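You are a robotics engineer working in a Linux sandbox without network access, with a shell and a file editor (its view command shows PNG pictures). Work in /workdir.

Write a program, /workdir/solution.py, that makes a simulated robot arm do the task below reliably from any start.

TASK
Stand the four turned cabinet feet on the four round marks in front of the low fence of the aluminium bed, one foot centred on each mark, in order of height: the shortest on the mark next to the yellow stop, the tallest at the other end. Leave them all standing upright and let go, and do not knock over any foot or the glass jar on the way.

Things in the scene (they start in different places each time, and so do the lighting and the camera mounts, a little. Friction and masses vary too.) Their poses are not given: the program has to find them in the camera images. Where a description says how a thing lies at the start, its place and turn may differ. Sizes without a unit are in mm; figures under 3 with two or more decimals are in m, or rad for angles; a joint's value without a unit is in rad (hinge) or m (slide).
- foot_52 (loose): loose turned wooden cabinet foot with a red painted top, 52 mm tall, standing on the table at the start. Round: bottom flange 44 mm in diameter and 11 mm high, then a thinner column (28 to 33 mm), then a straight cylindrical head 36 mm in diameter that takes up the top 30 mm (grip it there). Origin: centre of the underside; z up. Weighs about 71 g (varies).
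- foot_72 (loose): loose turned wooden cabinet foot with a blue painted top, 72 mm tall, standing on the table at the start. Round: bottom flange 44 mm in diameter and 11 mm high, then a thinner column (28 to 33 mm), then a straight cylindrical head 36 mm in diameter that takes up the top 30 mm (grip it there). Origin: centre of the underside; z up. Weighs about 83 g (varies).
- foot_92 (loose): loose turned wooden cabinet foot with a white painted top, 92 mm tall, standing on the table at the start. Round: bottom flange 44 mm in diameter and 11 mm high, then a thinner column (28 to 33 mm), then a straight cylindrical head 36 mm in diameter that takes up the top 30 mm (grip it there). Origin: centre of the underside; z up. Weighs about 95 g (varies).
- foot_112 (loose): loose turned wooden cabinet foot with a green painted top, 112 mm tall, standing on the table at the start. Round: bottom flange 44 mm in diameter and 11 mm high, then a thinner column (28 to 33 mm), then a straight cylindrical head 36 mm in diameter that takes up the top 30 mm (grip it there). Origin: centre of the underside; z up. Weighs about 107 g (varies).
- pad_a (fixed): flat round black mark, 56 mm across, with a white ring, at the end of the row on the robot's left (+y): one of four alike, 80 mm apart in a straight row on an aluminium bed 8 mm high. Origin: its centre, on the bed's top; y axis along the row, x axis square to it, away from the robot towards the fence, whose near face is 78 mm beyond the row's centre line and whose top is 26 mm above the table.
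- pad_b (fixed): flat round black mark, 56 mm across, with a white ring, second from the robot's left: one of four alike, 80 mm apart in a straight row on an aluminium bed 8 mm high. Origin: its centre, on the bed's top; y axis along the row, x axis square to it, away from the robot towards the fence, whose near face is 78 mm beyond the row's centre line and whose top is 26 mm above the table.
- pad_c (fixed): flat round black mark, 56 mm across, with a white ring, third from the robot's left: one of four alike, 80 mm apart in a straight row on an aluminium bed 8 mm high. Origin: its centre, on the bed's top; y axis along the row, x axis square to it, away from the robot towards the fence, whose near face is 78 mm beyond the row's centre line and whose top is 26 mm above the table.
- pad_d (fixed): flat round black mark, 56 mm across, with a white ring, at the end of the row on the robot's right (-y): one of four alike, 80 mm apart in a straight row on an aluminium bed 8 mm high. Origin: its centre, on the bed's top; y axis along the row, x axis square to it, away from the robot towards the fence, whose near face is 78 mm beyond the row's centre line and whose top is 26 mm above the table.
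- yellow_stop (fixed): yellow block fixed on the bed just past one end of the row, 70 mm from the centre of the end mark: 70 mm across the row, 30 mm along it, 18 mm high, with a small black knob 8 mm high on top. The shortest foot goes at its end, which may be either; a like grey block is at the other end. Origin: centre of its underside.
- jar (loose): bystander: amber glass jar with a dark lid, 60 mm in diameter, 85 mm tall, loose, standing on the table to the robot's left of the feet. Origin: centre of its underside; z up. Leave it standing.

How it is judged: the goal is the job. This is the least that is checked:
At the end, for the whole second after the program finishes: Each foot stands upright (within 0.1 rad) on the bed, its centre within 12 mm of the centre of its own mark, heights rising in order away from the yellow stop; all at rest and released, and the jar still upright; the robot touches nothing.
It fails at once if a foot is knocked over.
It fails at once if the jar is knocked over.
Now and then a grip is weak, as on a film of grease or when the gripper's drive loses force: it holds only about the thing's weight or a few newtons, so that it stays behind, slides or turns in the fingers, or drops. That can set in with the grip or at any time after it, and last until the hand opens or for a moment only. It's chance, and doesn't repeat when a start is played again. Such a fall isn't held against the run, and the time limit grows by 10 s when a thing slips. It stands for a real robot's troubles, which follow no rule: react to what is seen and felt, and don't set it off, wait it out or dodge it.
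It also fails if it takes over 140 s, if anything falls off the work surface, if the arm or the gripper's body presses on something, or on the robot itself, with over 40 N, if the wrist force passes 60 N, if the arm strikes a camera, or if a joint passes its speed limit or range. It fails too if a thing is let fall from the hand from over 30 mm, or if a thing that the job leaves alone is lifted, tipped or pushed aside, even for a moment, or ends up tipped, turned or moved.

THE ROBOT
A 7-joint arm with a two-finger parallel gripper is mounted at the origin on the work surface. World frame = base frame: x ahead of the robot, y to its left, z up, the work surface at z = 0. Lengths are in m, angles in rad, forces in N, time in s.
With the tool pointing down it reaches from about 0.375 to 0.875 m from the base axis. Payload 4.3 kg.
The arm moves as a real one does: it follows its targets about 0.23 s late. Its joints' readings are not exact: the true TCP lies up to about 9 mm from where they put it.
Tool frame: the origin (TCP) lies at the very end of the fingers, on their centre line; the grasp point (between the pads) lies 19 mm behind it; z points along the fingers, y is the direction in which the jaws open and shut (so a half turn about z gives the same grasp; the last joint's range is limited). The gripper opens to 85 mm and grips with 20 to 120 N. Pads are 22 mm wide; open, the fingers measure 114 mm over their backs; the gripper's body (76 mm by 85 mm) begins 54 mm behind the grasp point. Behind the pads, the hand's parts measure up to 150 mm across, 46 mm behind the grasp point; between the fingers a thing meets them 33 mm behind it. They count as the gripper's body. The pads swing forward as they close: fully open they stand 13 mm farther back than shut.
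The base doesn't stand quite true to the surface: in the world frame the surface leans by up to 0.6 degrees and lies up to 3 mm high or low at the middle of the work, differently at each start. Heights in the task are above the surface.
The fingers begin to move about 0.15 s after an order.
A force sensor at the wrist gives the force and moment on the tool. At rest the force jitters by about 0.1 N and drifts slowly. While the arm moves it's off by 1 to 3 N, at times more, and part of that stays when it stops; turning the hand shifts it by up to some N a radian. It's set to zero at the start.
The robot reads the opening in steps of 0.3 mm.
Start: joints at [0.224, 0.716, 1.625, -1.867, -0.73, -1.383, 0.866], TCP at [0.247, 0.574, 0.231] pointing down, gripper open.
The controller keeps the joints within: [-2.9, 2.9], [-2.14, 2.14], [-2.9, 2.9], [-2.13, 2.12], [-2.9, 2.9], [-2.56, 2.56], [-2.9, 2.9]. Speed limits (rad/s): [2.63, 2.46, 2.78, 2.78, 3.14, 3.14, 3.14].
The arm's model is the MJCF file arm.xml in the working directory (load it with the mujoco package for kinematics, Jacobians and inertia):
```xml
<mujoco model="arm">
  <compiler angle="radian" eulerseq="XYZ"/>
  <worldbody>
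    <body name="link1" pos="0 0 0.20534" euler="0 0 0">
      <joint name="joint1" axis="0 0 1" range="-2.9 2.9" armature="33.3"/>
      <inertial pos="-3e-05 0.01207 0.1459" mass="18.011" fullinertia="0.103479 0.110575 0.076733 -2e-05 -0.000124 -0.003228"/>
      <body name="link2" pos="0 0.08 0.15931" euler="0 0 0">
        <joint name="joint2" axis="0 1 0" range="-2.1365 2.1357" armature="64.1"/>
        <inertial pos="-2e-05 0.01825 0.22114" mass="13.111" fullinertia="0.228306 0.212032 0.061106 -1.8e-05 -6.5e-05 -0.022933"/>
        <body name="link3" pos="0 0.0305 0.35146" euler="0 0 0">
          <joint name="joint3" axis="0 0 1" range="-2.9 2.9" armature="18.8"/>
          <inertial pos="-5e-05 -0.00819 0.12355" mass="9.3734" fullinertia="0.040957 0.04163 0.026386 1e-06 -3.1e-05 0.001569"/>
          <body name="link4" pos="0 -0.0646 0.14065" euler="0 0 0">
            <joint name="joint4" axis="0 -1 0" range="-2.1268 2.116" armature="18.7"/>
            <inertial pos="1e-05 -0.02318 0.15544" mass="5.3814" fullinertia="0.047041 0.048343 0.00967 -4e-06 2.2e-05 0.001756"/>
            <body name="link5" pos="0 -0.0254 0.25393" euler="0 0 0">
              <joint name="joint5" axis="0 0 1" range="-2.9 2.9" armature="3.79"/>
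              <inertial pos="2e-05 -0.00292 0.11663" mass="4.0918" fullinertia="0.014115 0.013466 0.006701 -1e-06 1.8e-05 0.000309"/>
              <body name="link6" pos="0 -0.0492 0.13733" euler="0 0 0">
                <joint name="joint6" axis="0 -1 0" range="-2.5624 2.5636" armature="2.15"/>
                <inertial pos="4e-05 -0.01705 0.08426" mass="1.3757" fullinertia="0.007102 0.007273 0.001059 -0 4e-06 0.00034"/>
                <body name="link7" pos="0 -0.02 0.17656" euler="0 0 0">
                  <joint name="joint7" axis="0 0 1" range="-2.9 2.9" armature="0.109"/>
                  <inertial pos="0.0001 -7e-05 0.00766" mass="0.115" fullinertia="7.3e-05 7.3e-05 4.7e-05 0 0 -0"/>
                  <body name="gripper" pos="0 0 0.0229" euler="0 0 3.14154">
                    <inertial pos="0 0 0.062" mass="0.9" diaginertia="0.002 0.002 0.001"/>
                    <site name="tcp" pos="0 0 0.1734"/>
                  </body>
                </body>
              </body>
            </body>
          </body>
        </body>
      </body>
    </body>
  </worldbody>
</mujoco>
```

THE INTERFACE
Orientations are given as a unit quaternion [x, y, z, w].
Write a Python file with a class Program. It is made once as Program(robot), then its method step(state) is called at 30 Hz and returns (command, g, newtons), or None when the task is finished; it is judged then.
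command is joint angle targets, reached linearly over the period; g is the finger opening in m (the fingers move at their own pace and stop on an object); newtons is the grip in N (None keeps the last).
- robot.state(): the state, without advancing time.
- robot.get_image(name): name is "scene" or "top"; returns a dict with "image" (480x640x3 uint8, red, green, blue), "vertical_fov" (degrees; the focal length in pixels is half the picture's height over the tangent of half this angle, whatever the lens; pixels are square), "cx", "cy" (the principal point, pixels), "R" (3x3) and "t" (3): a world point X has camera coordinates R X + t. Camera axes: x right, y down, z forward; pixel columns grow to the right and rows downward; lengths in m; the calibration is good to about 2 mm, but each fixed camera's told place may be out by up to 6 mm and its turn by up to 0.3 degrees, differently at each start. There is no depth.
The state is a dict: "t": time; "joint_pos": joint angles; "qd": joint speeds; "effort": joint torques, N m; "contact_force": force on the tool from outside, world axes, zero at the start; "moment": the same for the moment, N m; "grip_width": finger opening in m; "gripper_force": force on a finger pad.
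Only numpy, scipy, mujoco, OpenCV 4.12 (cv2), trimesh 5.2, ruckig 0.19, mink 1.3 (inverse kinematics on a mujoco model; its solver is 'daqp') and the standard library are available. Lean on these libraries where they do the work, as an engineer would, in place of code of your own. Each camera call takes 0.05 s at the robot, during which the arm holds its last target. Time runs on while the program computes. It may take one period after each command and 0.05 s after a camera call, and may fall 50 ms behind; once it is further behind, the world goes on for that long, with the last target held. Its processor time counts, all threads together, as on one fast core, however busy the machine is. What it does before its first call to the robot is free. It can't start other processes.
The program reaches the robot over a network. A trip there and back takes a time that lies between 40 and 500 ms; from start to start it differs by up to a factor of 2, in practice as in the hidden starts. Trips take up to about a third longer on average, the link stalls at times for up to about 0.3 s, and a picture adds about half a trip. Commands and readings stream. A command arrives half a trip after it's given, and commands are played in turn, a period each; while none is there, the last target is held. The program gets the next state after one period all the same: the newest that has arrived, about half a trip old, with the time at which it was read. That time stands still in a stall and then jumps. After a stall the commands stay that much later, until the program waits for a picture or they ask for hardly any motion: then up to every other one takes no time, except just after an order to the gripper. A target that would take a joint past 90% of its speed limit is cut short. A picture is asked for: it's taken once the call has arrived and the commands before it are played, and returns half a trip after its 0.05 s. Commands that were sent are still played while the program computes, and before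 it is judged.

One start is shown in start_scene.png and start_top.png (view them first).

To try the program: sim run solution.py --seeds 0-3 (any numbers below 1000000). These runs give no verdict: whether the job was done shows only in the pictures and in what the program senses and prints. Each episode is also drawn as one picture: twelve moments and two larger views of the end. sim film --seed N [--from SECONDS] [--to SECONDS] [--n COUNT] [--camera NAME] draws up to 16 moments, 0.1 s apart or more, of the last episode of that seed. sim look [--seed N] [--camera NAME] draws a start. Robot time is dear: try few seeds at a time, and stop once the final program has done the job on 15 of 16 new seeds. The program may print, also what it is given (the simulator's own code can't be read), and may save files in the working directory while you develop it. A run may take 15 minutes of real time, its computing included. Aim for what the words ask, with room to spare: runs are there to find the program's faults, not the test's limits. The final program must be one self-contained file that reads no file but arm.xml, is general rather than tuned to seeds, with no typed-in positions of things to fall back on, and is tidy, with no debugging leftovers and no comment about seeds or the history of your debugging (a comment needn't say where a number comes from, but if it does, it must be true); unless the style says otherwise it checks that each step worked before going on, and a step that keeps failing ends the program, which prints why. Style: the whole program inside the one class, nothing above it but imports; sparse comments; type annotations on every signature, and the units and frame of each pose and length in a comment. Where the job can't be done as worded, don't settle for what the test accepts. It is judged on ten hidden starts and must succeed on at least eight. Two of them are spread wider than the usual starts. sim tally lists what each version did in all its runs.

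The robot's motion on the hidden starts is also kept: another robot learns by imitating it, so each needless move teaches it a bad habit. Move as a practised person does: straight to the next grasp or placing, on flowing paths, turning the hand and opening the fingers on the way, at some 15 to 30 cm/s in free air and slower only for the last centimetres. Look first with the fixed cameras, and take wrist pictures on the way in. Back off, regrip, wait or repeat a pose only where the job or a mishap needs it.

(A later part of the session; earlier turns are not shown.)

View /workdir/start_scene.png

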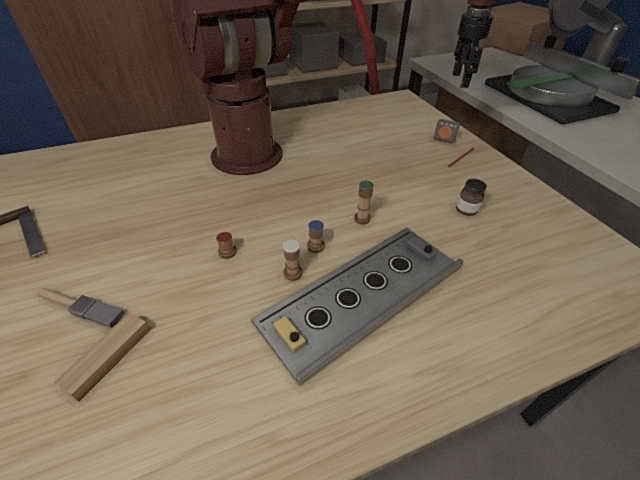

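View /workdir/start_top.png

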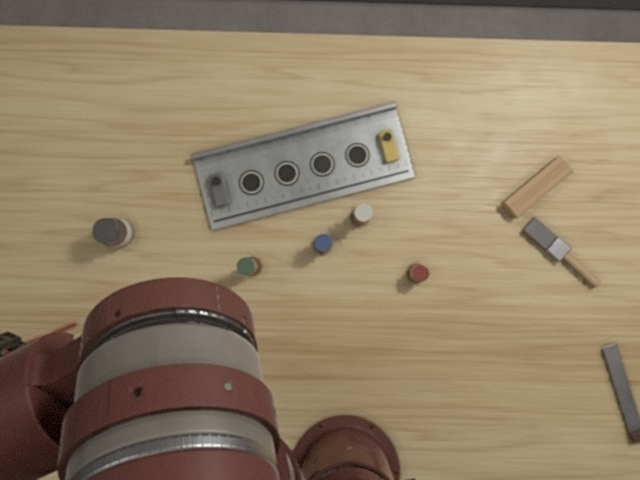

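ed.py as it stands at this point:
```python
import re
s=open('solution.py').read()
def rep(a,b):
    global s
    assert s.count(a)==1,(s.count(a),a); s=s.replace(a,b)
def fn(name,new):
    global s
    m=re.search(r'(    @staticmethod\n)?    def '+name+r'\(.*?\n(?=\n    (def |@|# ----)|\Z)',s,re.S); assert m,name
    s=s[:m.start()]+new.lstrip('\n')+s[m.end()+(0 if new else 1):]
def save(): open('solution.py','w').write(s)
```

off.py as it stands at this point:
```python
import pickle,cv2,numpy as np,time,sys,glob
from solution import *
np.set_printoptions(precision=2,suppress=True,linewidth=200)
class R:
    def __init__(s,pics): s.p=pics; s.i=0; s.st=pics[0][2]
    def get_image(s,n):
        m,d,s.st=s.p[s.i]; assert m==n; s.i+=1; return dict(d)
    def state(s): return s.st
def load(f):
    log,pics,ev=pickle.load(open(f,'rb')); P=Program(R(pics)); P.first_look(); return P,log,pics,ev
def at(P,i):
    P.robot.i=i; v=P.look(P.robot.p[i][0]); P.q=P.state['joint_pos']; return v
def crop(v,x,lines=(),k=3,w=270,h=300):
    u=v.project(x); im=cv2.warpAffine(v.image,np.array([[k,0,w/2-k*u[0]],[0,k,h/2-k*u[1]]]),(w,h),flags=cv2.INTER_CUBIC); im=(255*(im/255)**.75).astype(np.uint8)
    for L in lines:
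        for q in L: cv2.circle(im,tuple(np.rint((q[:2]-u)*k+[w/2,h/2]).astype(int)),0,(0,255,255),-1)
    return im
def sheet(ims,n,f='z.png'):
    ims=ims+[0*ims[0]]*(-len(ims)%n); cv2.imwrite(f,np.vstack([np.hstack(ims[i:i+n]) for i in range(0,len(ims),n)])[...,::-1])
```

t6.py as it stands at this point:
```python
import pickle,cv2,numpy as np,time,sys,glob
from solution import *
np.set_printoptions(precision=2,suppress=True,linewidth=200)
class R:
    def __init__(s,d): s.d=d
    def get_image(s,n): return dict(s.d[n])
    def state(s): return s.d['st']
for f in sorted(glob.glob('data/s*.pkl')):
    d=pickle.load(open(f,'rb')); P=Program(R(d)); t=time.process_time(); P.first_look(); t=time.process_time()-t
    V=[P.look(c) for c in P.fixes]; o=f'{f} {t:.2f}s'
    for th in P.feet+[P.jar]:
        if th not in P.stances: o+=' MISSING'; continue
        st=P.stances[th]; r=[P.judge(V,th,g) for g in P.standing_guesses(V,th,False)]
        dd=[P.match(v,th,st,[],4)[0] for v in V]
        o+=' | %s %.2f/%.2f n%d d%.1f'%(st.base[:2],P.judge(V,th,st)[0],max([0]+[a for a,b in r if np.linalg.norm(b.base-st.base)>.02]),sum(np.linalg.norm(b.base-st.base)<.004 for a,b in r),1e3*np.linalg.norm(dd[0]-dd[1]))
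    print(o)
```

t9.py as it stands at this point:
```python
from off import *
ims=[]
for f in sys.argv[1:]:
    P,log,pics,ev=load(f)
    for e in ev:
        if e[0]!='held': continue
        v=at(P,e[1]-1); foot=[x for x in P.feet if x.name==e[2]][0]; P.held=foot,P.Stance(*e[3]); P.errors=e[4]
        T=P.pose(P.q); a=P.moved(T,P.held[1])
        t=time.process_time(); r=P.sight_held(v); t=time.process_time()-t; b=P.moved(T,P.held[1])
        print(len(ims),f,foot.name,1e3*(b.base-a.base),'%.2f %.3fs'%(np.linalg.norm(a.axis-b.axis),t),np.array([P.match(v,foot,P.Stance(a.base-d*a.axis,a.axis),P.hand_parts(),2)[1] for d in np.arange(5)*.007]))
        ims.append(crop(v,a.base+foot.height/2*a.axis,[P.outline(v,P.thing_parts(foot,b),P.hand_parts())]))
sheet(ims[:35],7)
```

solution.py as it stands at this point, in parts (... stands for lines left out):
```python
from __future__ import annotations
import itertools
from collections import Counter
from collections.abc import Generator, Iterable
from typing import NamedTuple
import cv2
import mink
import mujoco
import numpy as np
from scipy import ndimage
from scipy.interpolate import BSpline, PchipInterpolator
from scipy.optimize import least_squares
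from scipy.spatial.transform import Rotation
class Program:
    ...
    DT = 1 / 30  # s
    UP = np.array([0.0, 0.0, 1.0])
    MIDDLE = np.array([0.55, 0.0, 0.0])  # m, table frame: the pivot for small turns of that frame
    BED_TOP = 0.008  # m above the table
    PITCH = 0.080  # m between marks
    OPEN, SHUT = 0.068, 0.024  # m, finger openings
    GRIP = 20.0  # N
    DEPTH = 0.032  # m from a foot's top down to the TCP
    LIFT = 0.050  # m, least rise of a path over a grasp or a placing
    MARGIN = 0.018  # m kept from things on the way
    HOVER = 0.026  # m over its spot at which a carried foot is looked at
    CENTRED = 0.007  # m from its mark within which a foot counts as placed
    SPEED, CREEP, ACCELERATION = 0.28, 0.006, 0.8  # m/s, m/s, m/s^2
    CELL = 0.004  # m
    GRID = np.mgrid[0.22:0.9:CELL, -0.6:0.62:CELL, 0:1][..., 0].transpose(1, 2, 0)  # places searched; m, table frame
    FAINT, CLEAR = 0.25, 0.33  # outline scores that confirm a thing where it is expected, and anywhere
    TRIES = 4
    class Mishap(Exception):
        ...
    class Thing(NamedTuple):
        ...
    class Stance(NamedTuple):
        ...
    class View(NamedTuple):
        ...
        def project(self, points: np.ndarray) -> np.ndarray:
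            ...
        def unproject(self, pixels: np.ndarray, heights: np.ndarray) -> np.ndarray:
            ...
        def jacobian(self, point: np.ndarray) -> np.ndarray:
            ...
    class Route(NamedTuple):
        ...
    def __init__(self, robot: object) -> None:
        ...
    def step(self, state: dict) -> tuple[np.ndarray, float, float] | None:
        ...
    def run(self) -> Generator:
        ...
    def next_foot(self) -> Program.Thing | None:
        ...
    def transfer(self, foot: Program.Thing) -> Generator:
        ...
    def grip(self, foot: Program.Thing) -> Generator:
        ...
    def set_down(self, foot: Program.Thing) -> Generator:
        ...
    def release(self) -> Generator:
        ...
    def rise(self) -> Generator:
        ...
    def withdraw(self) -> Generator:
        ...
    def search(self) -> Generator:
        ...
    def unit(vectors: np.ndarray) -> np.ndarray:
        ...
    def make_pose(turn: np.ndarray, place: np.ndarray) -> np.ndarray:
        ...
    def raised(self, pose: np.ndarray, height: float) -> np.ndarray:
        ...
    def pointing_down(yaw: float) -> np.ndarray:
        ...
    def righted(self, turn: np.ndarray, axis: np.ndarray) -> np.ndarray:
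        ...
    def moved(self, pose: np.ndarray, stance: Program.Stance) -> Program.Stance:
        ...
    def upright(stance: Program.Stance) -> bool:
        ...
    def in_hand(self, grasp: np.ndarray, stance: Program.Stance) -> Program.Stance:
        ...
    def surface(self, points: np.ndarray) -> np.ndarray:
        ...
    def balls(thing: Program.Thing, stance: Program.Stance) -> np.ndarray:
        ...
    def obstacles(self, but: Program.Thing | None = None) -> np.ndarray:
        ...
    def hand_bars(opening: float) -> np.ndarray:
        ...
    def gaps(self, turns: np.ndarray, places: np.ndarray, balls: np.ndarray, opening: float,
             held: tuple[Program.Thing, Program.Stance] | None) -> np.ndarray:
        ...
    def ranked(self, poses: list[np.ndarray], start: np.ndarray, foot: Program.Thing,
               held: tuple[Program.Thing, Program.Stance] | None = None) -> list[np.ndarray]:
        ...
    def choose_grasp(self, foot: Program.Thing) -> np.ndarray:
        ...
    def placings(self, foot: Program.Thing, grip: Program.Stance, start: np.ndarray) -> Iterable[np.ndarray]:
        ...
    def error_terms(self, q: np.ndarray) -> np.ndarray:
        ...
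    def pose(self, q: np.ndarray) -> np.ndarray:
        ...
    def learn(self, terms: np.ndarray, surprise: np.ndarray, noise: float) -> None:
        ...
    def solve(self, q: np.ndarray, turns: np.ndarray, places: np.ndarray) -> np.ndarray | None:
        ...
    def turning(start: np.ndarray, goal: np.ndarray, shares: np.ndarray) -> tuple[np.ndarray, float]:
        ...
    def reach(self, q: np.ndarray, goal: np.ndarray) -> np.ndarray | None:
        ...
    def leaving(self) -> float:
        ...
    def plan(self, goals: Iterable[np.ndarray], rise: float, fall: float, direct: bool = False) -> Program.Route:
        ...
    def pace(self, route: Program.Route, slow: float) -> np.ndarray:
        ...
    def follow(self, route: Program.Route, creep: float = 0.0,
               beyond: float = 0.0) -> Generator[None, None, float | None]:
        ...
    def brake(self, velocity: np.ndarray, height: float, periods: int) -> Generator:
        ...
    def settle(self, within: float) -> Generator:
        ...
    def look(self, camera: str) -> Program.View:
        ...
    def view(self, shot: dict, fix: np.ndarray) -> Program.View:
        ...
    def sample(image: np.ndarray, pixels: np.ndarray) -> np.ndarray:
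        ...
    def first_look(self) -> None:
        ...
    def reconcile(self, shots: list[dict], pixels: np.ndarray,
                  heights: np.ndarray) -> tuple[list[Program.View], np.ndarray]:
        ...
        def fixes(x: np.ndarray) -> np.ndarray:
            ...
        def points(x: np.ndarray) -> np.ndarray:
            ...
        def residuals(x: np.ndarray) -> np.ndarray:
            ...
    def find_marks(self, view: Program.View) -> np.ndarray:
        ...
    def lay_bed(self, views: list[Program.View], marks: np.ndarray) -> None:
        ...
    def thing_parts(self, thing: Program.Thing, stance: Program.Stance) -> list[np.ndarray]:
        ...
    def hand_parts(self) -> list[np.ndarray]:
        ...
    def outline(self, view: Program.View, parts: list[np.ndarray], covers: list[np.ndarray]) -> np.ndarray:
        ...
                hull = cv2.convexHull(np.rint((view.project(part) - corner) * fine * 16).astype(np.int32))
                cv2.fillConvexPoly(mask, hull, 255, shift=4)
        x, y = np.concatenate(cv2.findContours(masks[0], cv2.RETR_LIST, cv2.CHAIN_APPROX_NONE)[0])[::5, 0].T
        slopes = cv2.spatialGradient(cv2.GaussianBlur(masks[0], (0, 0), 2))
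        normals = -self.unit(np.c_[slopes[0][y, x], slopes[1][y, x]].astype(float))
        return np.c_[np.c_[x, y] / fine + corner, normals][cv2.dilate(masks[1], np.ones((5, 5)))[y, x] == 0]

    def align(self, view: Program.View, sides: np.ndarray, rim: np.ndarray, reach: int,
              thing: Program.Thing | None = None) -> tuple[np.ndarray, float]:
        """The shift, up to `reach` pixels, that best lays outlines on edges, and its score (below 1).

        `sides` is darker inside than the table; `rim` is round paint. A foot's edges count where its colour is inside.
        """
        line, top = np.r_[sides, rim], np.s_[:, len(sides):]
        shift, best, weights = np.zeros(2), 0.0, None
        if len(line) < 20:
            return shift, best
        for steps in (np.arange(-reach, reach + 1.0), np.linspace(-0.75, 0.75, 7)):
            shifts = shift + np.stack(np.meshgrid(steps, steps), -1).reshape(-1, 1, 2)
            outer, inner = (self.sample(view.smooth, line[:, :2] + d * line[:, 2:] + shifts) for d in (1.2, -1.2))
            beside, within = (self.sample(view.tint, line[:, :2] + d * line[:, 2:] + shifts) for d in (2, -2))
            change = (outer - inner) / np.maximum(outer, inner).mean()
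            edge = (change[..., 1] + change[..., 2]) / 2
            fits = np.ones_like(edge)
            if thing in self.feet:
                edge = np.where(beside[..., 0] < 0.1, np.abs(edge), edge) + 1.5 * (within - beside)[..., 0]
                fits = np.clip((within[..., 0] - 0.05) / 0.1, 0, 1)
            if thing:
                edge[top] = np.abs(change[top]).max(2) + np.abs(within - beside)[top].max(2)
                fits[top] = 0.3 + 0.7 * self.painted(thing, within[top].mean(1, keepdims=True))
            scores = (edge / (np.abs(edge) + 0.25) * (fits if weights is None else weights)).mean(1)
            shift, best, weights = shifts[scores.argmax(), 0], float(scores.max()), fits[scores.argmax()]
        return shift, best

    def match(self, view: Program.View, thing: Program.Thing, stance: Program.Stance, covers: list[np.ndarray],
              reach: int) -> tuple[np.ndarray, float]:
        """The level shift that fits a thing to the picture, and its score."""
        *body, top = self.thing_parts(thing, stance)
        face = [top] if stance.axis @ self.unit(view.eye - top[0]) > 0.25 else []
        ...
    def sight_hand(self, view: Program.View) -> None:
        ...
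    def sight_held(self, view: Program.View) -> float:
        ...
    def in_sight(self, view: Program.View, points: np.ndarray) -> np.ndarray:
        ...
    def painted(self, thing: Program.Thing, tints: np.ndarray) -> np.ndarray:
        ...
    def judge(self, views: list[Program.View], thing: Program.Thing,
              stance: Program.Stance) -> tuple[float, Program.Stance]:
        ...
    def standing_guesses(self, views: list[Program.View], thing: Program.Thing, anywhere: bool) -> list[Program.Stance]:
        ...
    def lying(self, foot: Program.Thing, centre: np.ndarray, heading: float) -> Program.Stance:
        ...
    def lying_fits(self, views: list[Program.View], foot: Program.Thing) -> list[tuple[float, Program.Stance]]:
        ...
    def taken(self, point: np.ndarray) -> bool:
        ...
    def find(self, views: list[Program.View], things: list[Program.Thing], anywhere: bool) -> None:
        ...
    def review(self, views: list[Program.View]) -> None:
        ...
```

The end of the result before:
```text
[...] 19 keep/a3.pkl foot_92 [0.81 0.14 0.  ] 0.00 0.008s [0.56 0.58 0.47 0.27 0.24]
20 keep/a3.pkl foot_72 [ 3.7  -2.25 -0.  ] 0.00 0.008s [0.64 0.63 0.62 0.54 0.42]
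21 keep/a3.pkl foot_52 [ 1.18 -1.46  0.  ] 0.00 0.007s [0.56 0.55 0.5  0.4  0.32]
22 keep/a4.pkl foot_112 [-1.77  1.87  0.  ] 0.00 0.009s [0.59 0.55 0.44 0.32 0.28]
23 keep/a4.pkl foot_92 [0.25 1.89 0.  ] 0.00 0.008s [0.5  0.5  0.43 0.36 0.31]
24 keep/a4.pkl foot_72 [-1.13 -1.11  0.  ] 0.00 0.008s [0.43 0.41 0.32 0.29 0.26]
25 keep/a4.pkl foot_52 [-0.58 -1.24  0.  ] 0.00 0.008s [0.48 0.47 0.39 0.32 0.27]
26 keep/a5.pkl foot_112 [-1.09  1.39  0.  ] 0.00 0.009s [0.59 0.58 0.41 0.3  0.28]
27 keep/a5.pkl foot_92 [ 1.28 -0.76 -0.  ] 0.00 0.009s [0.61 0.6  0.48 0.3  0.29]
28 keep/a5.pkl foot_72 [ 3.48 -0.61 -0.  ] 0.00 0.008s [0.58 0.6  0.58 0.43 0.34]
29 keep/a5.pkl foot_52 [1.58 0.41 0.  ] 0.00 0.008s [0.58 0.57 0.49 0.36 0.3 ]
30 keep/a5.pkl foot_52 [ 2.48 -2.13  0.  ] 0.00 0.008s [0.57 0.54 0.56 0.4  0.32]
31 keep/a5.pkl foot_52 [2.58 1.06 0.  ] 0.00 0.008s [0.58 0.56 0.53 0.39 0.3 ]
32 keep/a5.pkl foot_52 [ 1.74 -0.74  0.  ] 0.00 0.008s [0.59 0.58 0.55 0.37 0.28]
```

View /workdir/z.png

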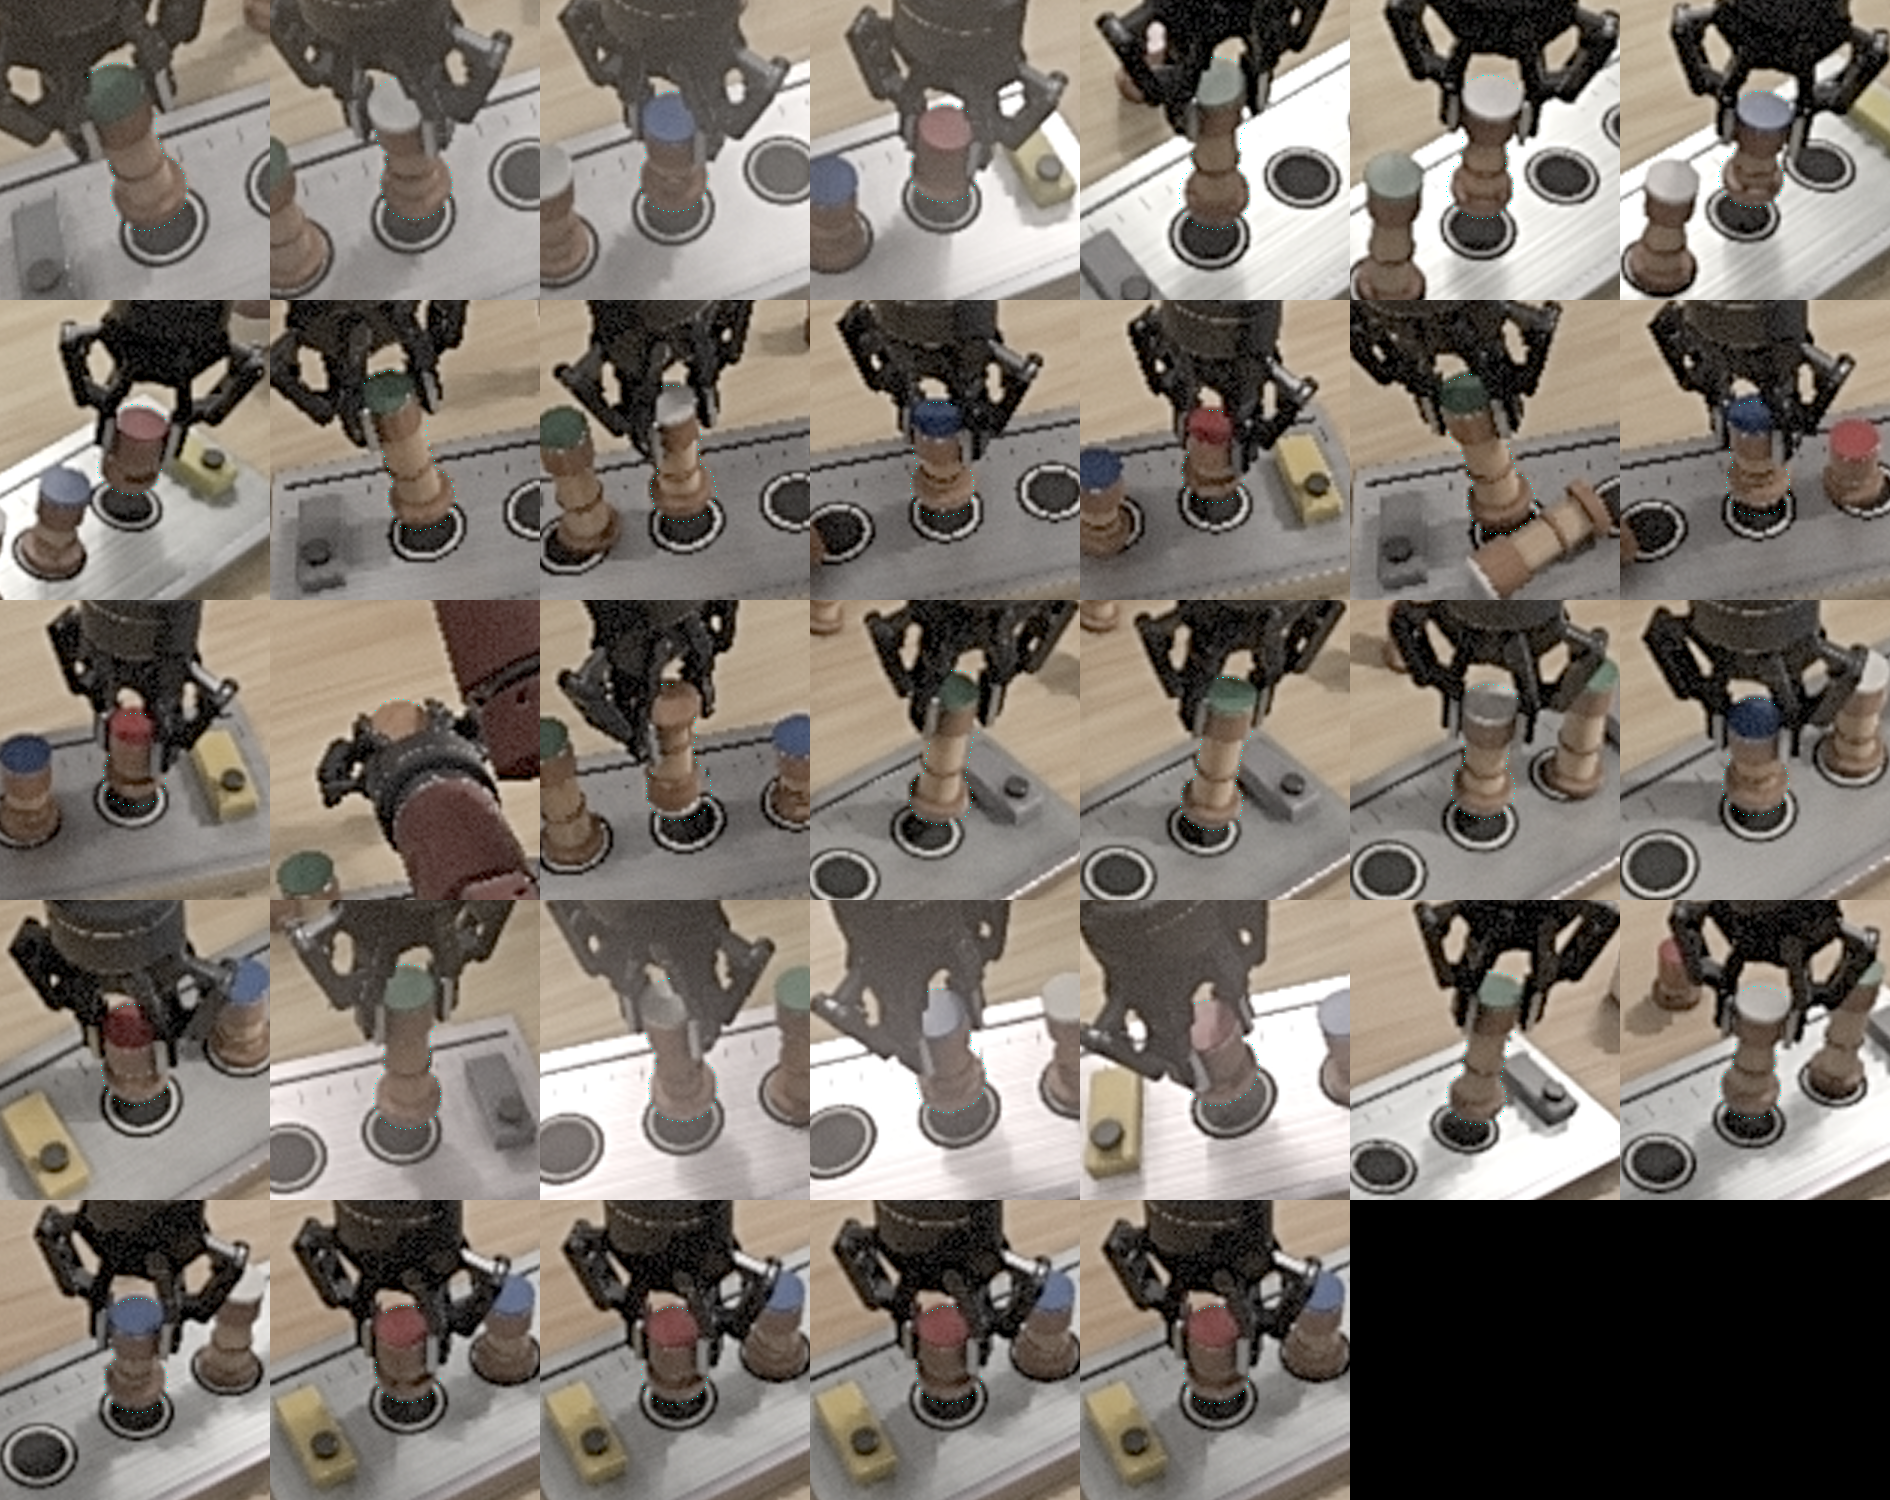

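```bash
cd /workdir; python - <<'E'
from ed import *
fn('align','''
    def align(self, view: Program.View, sides: np.ndarray, rim: np.ndarray, reach: int,
              thing: Program.Thing | None = None) -> tuple[np.ndarray, float]:
        """The shift, up to `reach` pixels, that best lays outlines on edges, and its score (below 1).

        Inside `sides` it should be darker than on the table and, for a foot, browner than on anything grey. Inside
        `rim` should be the thing's paint.
        """
        line, top = np.r_[sides, rim], np.s_[:, len(sides):]
        shift, best = np.zeros(2), 0.0
        if len(line) < 20:
            return shift, best
        on_wood = self.sample(view.tint, (line[:, :2] + 5 * line[:, 2:])[None]).sum(2) > 0.27
        for steps in (np.arange(-reach, reach + 1.0), np.linspace(-0.75, 0.75, 7)):
            shifts = shift + np.stack(np.meshgrid(steps, steps), -1).reshape(-1, 1, 2)
            outer, inner = (self.sample(view.smooth, line[:, :2] + d * line[:, 2:] + shifts) for d in (1.2, -1.2))
            change = (outer - inner) / np.maximum(outer, inner).mean()
            edge, weight = (change[..., 1] + change[..., 2]) / 2, 1.0
            if thing in self.feet:
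                edge = np.where(on_wood, 2.5 * edge - 1.5 * change[..., 0], 4 * (change[..., 2] - change[..., 0]))
            if len(rim):
                edge[top] = np.abs(change[top]).max(2) + np.ptp(change[top], axis=2)
                weight = 0.6 + 0.4 * self.painted(thing, self.sample(view.tint, rim[:, :2] - 3 * rim[:, 2:] + shifts).mean(1))
            scores = (edge / (np.abs(edge) + 0.25)).mean(1)
            shift, best = shifts[scores.argmax(), 0], float((weight * scores)[scores.argmax()])
        return shift, best
''')
save()
E
cat > t10.py <<'E'
from off import *
ims=[]
for f in sys.argv[1:]:
    P,log,pics,ev=load(f); T={t.name:t for t in P.feet+[P.jar]}
    for e in ev:
        if e[0]=='held' or e[0]==2: continue
        V=[at(P,e[0]-2),at(P,e[0]-1)]; P.stances={T[k]:P.Stance(*x) for k,x in e[1].items()}
        so=[t for t in T.values() if t not in P.stances]
        print(len(ims)//2,f,'t=%.1f'%P.state['t'],'known',np.array([P.judge(V,t,s)[0] for t,s in P.stances.items()]))
        for t in so:
            a=sorted([P.judge(V,t,g) for g in P.standing_guesses(V,t,True) if not P.taken(g.base+[0,0,t.height/2])],key=lambda x:-x[0])[:2]; t0=time.process_time()
            b=sorted(P.lying_fits(V,t),key=lambda x:-x[0])[:2] if t!=P.jar else []
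            print('   ',t.name,'stand',*['%.2f %s'%(s,x.base[:2]) for s,x in a],'lie',*['%.2f %s %.0f'%(s,x.base[:2],np.degrees(np.arctan2(x.axis[1],x.axis[0]))) for s,x in b],'%.2fs'%(time.process_time()-t0))
        P.find(V,so,True)
        for t in so:
            if t in P.stances: s=P.stances[t]; ims+=[crop(v,s.base+t.height/2*s.axis,[P.outline(v,P.thing_parts(t,s),[])],w=230,h=230) for v in V]
sheet(ims[:48],8)
E
export OMP_NUM_THREADS=1; python t6.py | sed 's/\[[^]]*\]//g';  python t9.py keep/a[012345].pkl | cut -d' ' -f1,3-; python t10.py keep/a[1235].pkl
```

```text
data/s0.pkl 0.30s |  0.41/0.34 n2 d1.7 |  0.37/0.16 n2 d3.6 |  0.47/0.15 n2 d2.6 |  0.51/0.18 n2 d0.7 |  0.52/0.24 n1 d4.5
data/s1.pkl 0.29s |  0.46/0.39 n2 d0.0 |  0.59/0.14 n2 d0.8 |  0.50/0.15 n2 d1.8 |  0.50/0.35 n2 d1.8 |  0.53/0.23 n2 d0.5
data/s10.pkl 0.29s MISSING |  0.53/0.17 n2 d1.2 |  0.33/0.30 n2 d1.7 |  0.46/0.15 n2 d1.2 |  0.47/0.22 n2 d2.3
data/s11.pkl 0.28s |  0.45/0.19 n2 d0.0 |  0.51/0.24 n1 d13.4 |  0.50/0.15 n2 d3.2 |  0.44/0.34 n2 d0.6 |  0.49/0.27 n1 d1.5
data/s12.pkl 0.30s |  0.57/0.30 n2 d1.3 |  0.62/0.18 n2 d0.5 |  0.48/0.24 n1 d6.9 |  0.48/0.25 n2 d4.6 |  0.41/0.21 n2 d7.2
data/s13.pkl 0.30s |  0.53/0.36 n2 d0.8 |  0.53/0.15 n2 d0.8 |  0.51/0.18 n2 d1.4 |  0.50/0.30 n2 d1.1 |  0.51/0.24 n2 d1.8
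data/s14.pkl 0.30s |  0.49/0.09 n2 d0.0 |  0.47/0.13 n1 d2.5 |  0.44/0.17 n2 d5.3 |  0.44/0.19 n2 d0.6 |  0.38/0.23 n2 d2.5
data/s15.pkl 0.28s |  0.53/0.36 n2 d0.5 |  0.51/0.15 n2 d1.8 |  0.48/0.22 n2 d1.8 |  0.51/0.16 n2 d2.0 |  0.39/0.22 n1 d11.1
data/s2.pkl 0.29s |  0.54/0.21 n2 d0.0 |  0.52/0.32 n1 d5.4 |  0.54/0.29 n2 d3.6 |  0.48/0.37 n2 d1.4 |  0.55/0.26 n1 d4.6
data/s3.pkl 0.29s |  0.54/0.35 n2 d1.7 |  0.52/0.13 n2 d2.4 |  0.44/0.34 n1 d3.1 |  0.48/0.13 n2 d1.6 |  0.46/0.23 n2 d2.6
data/s4.pkl 0.29s |  0.49/0.17 n2 d0.5 |  0.55/0.17 n2 d1.0 |  0.36/0.25 n2 d3.6 |  0.48/0.21 n2 d1.6 |  0.45/0.27 n2 d3.9
data/s5.pkl 0.29s |  0.57/0.38 n2 d0.6 |  0.55/0.16 n2 d0.8 |  0.51/0.16 n2 d1.1 |  0.50/0.36 n2 d0.5 |  0.54/0.21 n1 d2.4
data/s6.pkl 0.29s |  0.50/0.34 n2 d0.0 |  0.52/0.15 n2 d1.6 |  0.51/0.28 n2 d1.4 |  0.48/0.29 n2 d1.3 |  0.43/0.26 n2 d1.7
data/s7.pkl 0.31s |  0.53/0.32 n2 d0.0 |  0.45/0.22 n2 d2.1 |  0.45/0.17 n2 d1.3 |  0.46/0.16 n2 d1.2 MISSING
data/s8.pkl 0.28s |  0.51/0.19 n2 d1.4 |  0.50/0.18 n2 d1.9 |  0.49/0.15 n2 d0.5 |  0.47/0.32 n2 d0.0 |  0.35/0.22 n1 d6.4
data/s9.pkl 0.29s |  0.54/0.26 n2 d0.0 |  0.57/0.16 n2 d1.5 |  0.53/0.17 n2 d1.5 |  0.52/0.17 n2 d2.4 |  0.54/0.26 n1 d3.4
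0 foot_112 [-2.07  0.08  0.  ] 0.00 0.007s [0.55 0.56 0.44 0.3  0.23]
1 foot_92 [-1.02  2.69  0.  ] 0.00 0.007s [0.56 0.56 0.5  0.32 0.24]
2 foot_72 [-0.27 -1.92  0.  ] 0.00 0.007s [0.51 0.5  0.48 0.39 0.25]
3 foot_52 [ 0.84 -1.    0.  ] 0.00 0.007s [0.53 0.51 0.5  0.34 0.2 ]
4 foot_112 [-3.91  3.66 -0.  ] 0.00 0.007s [0.49 0.43 0.27 0.19 0.17]
5 foot_92 [-2.29  2.58  0.  ] 0.00 0.008s [0.54 0.51 0.35 0.2  0.2 ]
6 foot_72 [-0.81  3.06  0.  ] 0.00 0.007s [0.55 0.55 0.39 0.17 0.18]
7 foot_52 [-0.37  0.97  0.  ] 0.00 0.007s [0.58 0.58 0.48 0.27 0.21]
8 foot_112 [-1.65 -0.58  0.  ] 0.00 0.008s [0.56 0.57 0.49 0.31 0.23]
9 foot_92 [-0.62  0.2   0.  ] 0.00 0.007s [0.71 0.71 0.67 0.43 0.28]
10 foot_72 [ 1.22 -2.18  0.  ] 0.00 0.007s [0.64 0.63 0.6  0.52 0.35]
11 foot_52 [-0.44 -0.95  0.  ] 0.00 0.007s [0.6  0.6  0.57 0.4  0.25]
12 foot_112 [3.72 0.59 0.  ] 0.00 0.008s [0.57 0.51 0.46 0.37 0.28]
13 foot_72 [-1.44  1.71  0.  ] 0.00 0.007s [0.67 0.67 0.59 0.39 0.21]
14 foot_52 [0.22 0.47 0.  ] 0.00 0.007s [0.6  0.6  0.58 0.4  0.22]
15 foot_92 [ -0.15  -0.95 -14.38] 0.00 0.021s [0.26 0.38 0.   0.   0.  ]
16 foot_92 [-2.92 -3.22  0.  ] 0.00 0.007s [0.38 0.37 0.35 0.3  0.23]
17 foot_112 [0.32 0.41 2.26] 0.00 0.008s [0.52 0.57 0.48 0.23 0.23]
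18 foot_112 [3.19 1.67 0.  ] 0.00 0.007s [0.63 0.63 0.56 0.39 0.23]
19 foot_92 [-2.9   3.31  0.  ] 0.00 0.008s [0.61 0.61 0.59 0.37 0.22]
20 foot_72 [ 1.32 -0.07 -0.  ] 0.00 0.007s [0.67 0.67 0.67 0.54 0.2 ]
21 foot_52 [-1.38  1.03  0.  ] 0.00 0.007s [0.59 0.58 0.51 0.42 0.24]
22 foot_112 [-2.3   2.13 -0.  ] 0.00 0.009s [0.49 0.48 0.35 0.21 0.17]
23 foot_92 [-2.3   1.84  0.  ] 0.00 0.007s [0.41 0.41 0.34 0.23 0.15]
24 foot_72 [-2.01 -0.39  0.  ] 0.00 0.007s [0.42 0.42 0.34 0.24 0.17]
25 foot_52 [-1.11 -1.15  0.  ] 0.00 0.006s [0.45 0.45 0.41 0.3  0.22]
26 foot_112 [-1.53  2.33  0.  ] 0.00 0.007s [0.52 0.53 0.41 0.2  0.19]
27 foot_92 [-0.83  1.72 -0.  ] 0.00 0.007s [0.52 0.52 0.44 0.2  0.2 ]
28 foot_72 [-0.79  1.55 -0.  ] 0.00 0.006s [0.55 0.56 0.53 0.36 0.22]
29 foot_52 [-0.37  0.7   0.  ] 0.00 0.006s [0.56 0.56 0.53 0.37 0.23]
30 foot_52 [0.63 1.35 0.  ] 0.00 0.006s [0.6  0.59 0.55 0.37 0.26]
31 foot_52 [ 0.05  1.59 -0.  ] 0.00 0.006s [0.6  0.58 0.54 0.34 0.23]
32 foot_52 [0.42 0.9  0.  ] 0.00 0.006s [0.58 0.58 0.56 0.35 0.23]
0 keep/a1.pkl t=15.1 known [0.58 0.54 0.48 0.55]
    foot_92 stand 0.46 [0.41 0.17] 0.21 [0.62 0.31] lie 0.39 [0.43 0.16] 150 0.23 [0.43 0.33] 18 0.19s
1 keep/a2.pkl t=39.4 known [0.55 0.51 0.59 0.58]
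    foot_92 stand 0.33 [0.65 0.11] 0.33 [ 0.63 -0.19] lie 0.58 [ 0.6  -0.11] -75 0.20 [0.74 0.16] 15 0.17s
2 keep/a2.pkl t=61.2 known [0.56 0.5  0.6  0.68]
    foot_92 stand 0.26 [0.65 0.13] 0.22 [ 0.63 -0.13] lie 0.59 [ 0.6  -0.11] -75 0.24 [0.37 0.24] -4 0.20s
3 keep/a2.pkl t=62.0 known [0.56 0.49 0.6  0.69]
    foot_92 stand 0.25 [0.65 0.12] 0.22 [ 0.63 -0.13] lie 0.59 [ 0.6  -0.11] -75 0.20 [0.37 0.25] -12 0.15s
4 keep/a2.pkl t=80.5 known [0.55 0.49 0.53 0.68]
    foot_92 stand 0.29 [0.64 0.06] 0.28 [0.65 0.13] lie 0.49 [ 0.62 -0.1 ] 168 0.34 [ 0.28 -0.06] -18 0.31s
5 keep/a2.pkl t=83.0 known [0.56 0.62 0.59 0.68]
    foot_92 stand 0.34 [ 0.21 -0.46] 0.30 [ 0.2  -0.26] lie 0.37 [ 0.54 -0.08] -20 0.17 [ 0.72 -0.4 ] 142 0.27s
6 keep/a2.pkl t=87.1 known [0.56 0.63 0.59 0.68]
    foot_92 stand 0.21 [0.65 0.12] 0.18 [0.6  0.02] lie 0.36 [ 0.54 -0.08] -22 0.18 [ 0.48 -0.43] -113 0.26s
7 keep/a2.pkl t=92.1 known [0.53 0.63 0.6  0.68]
    foot_92 stand 0.25 [0.33 0.56] 0.21 [0.65 0.12] lie 0.37 [ 0.54 -0.08] -20 0.19 [ 0.48 -0.43] -116 0.24s
8 keep/a3.pkl t=17.2 known [0.55 0.53 0.47 0.56]
    foot_92 stand 0.44 [0.38 0.19] 0.30 [ 0.68 -0.16] lie 0.37 [0.4  0.18] 153 0.37 [0.39 0.18] 150 0.25s
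9 keep/a5.pkl t=36.0 known [0.55 0.56 0.51 0.34]
    foot_52 stand 0.53 [ 0.66 -0.04] 0.19 [0.57 0.39] lie 0.53 [ 0.68 -0.04] 161 0.24 [ 0.84 -0.  ] -9 0.42s
10 keep/a5.pkl t=44.6 known [0.55 0.56 0.51 0.36]
    foot_52 stand 0.54 [ 0.66 -0.04] 0.20 [0.57 0.39] lie 0.54 [ 0.68 -0.04] 158 0.25 [ 0.84 -0.  ] -9 0.42s
11 keep/a5.pkl t=52.1 known [0.55 0.56 0.52 0.32]
    foot_52 stand 0.54 [ 0.66 -0.04] 0.22 [0.63 0.04] lie 0.54 [ 0.68 -0.04] 160 0.20 [ 0.85 -0.01] 23 0.36s
```

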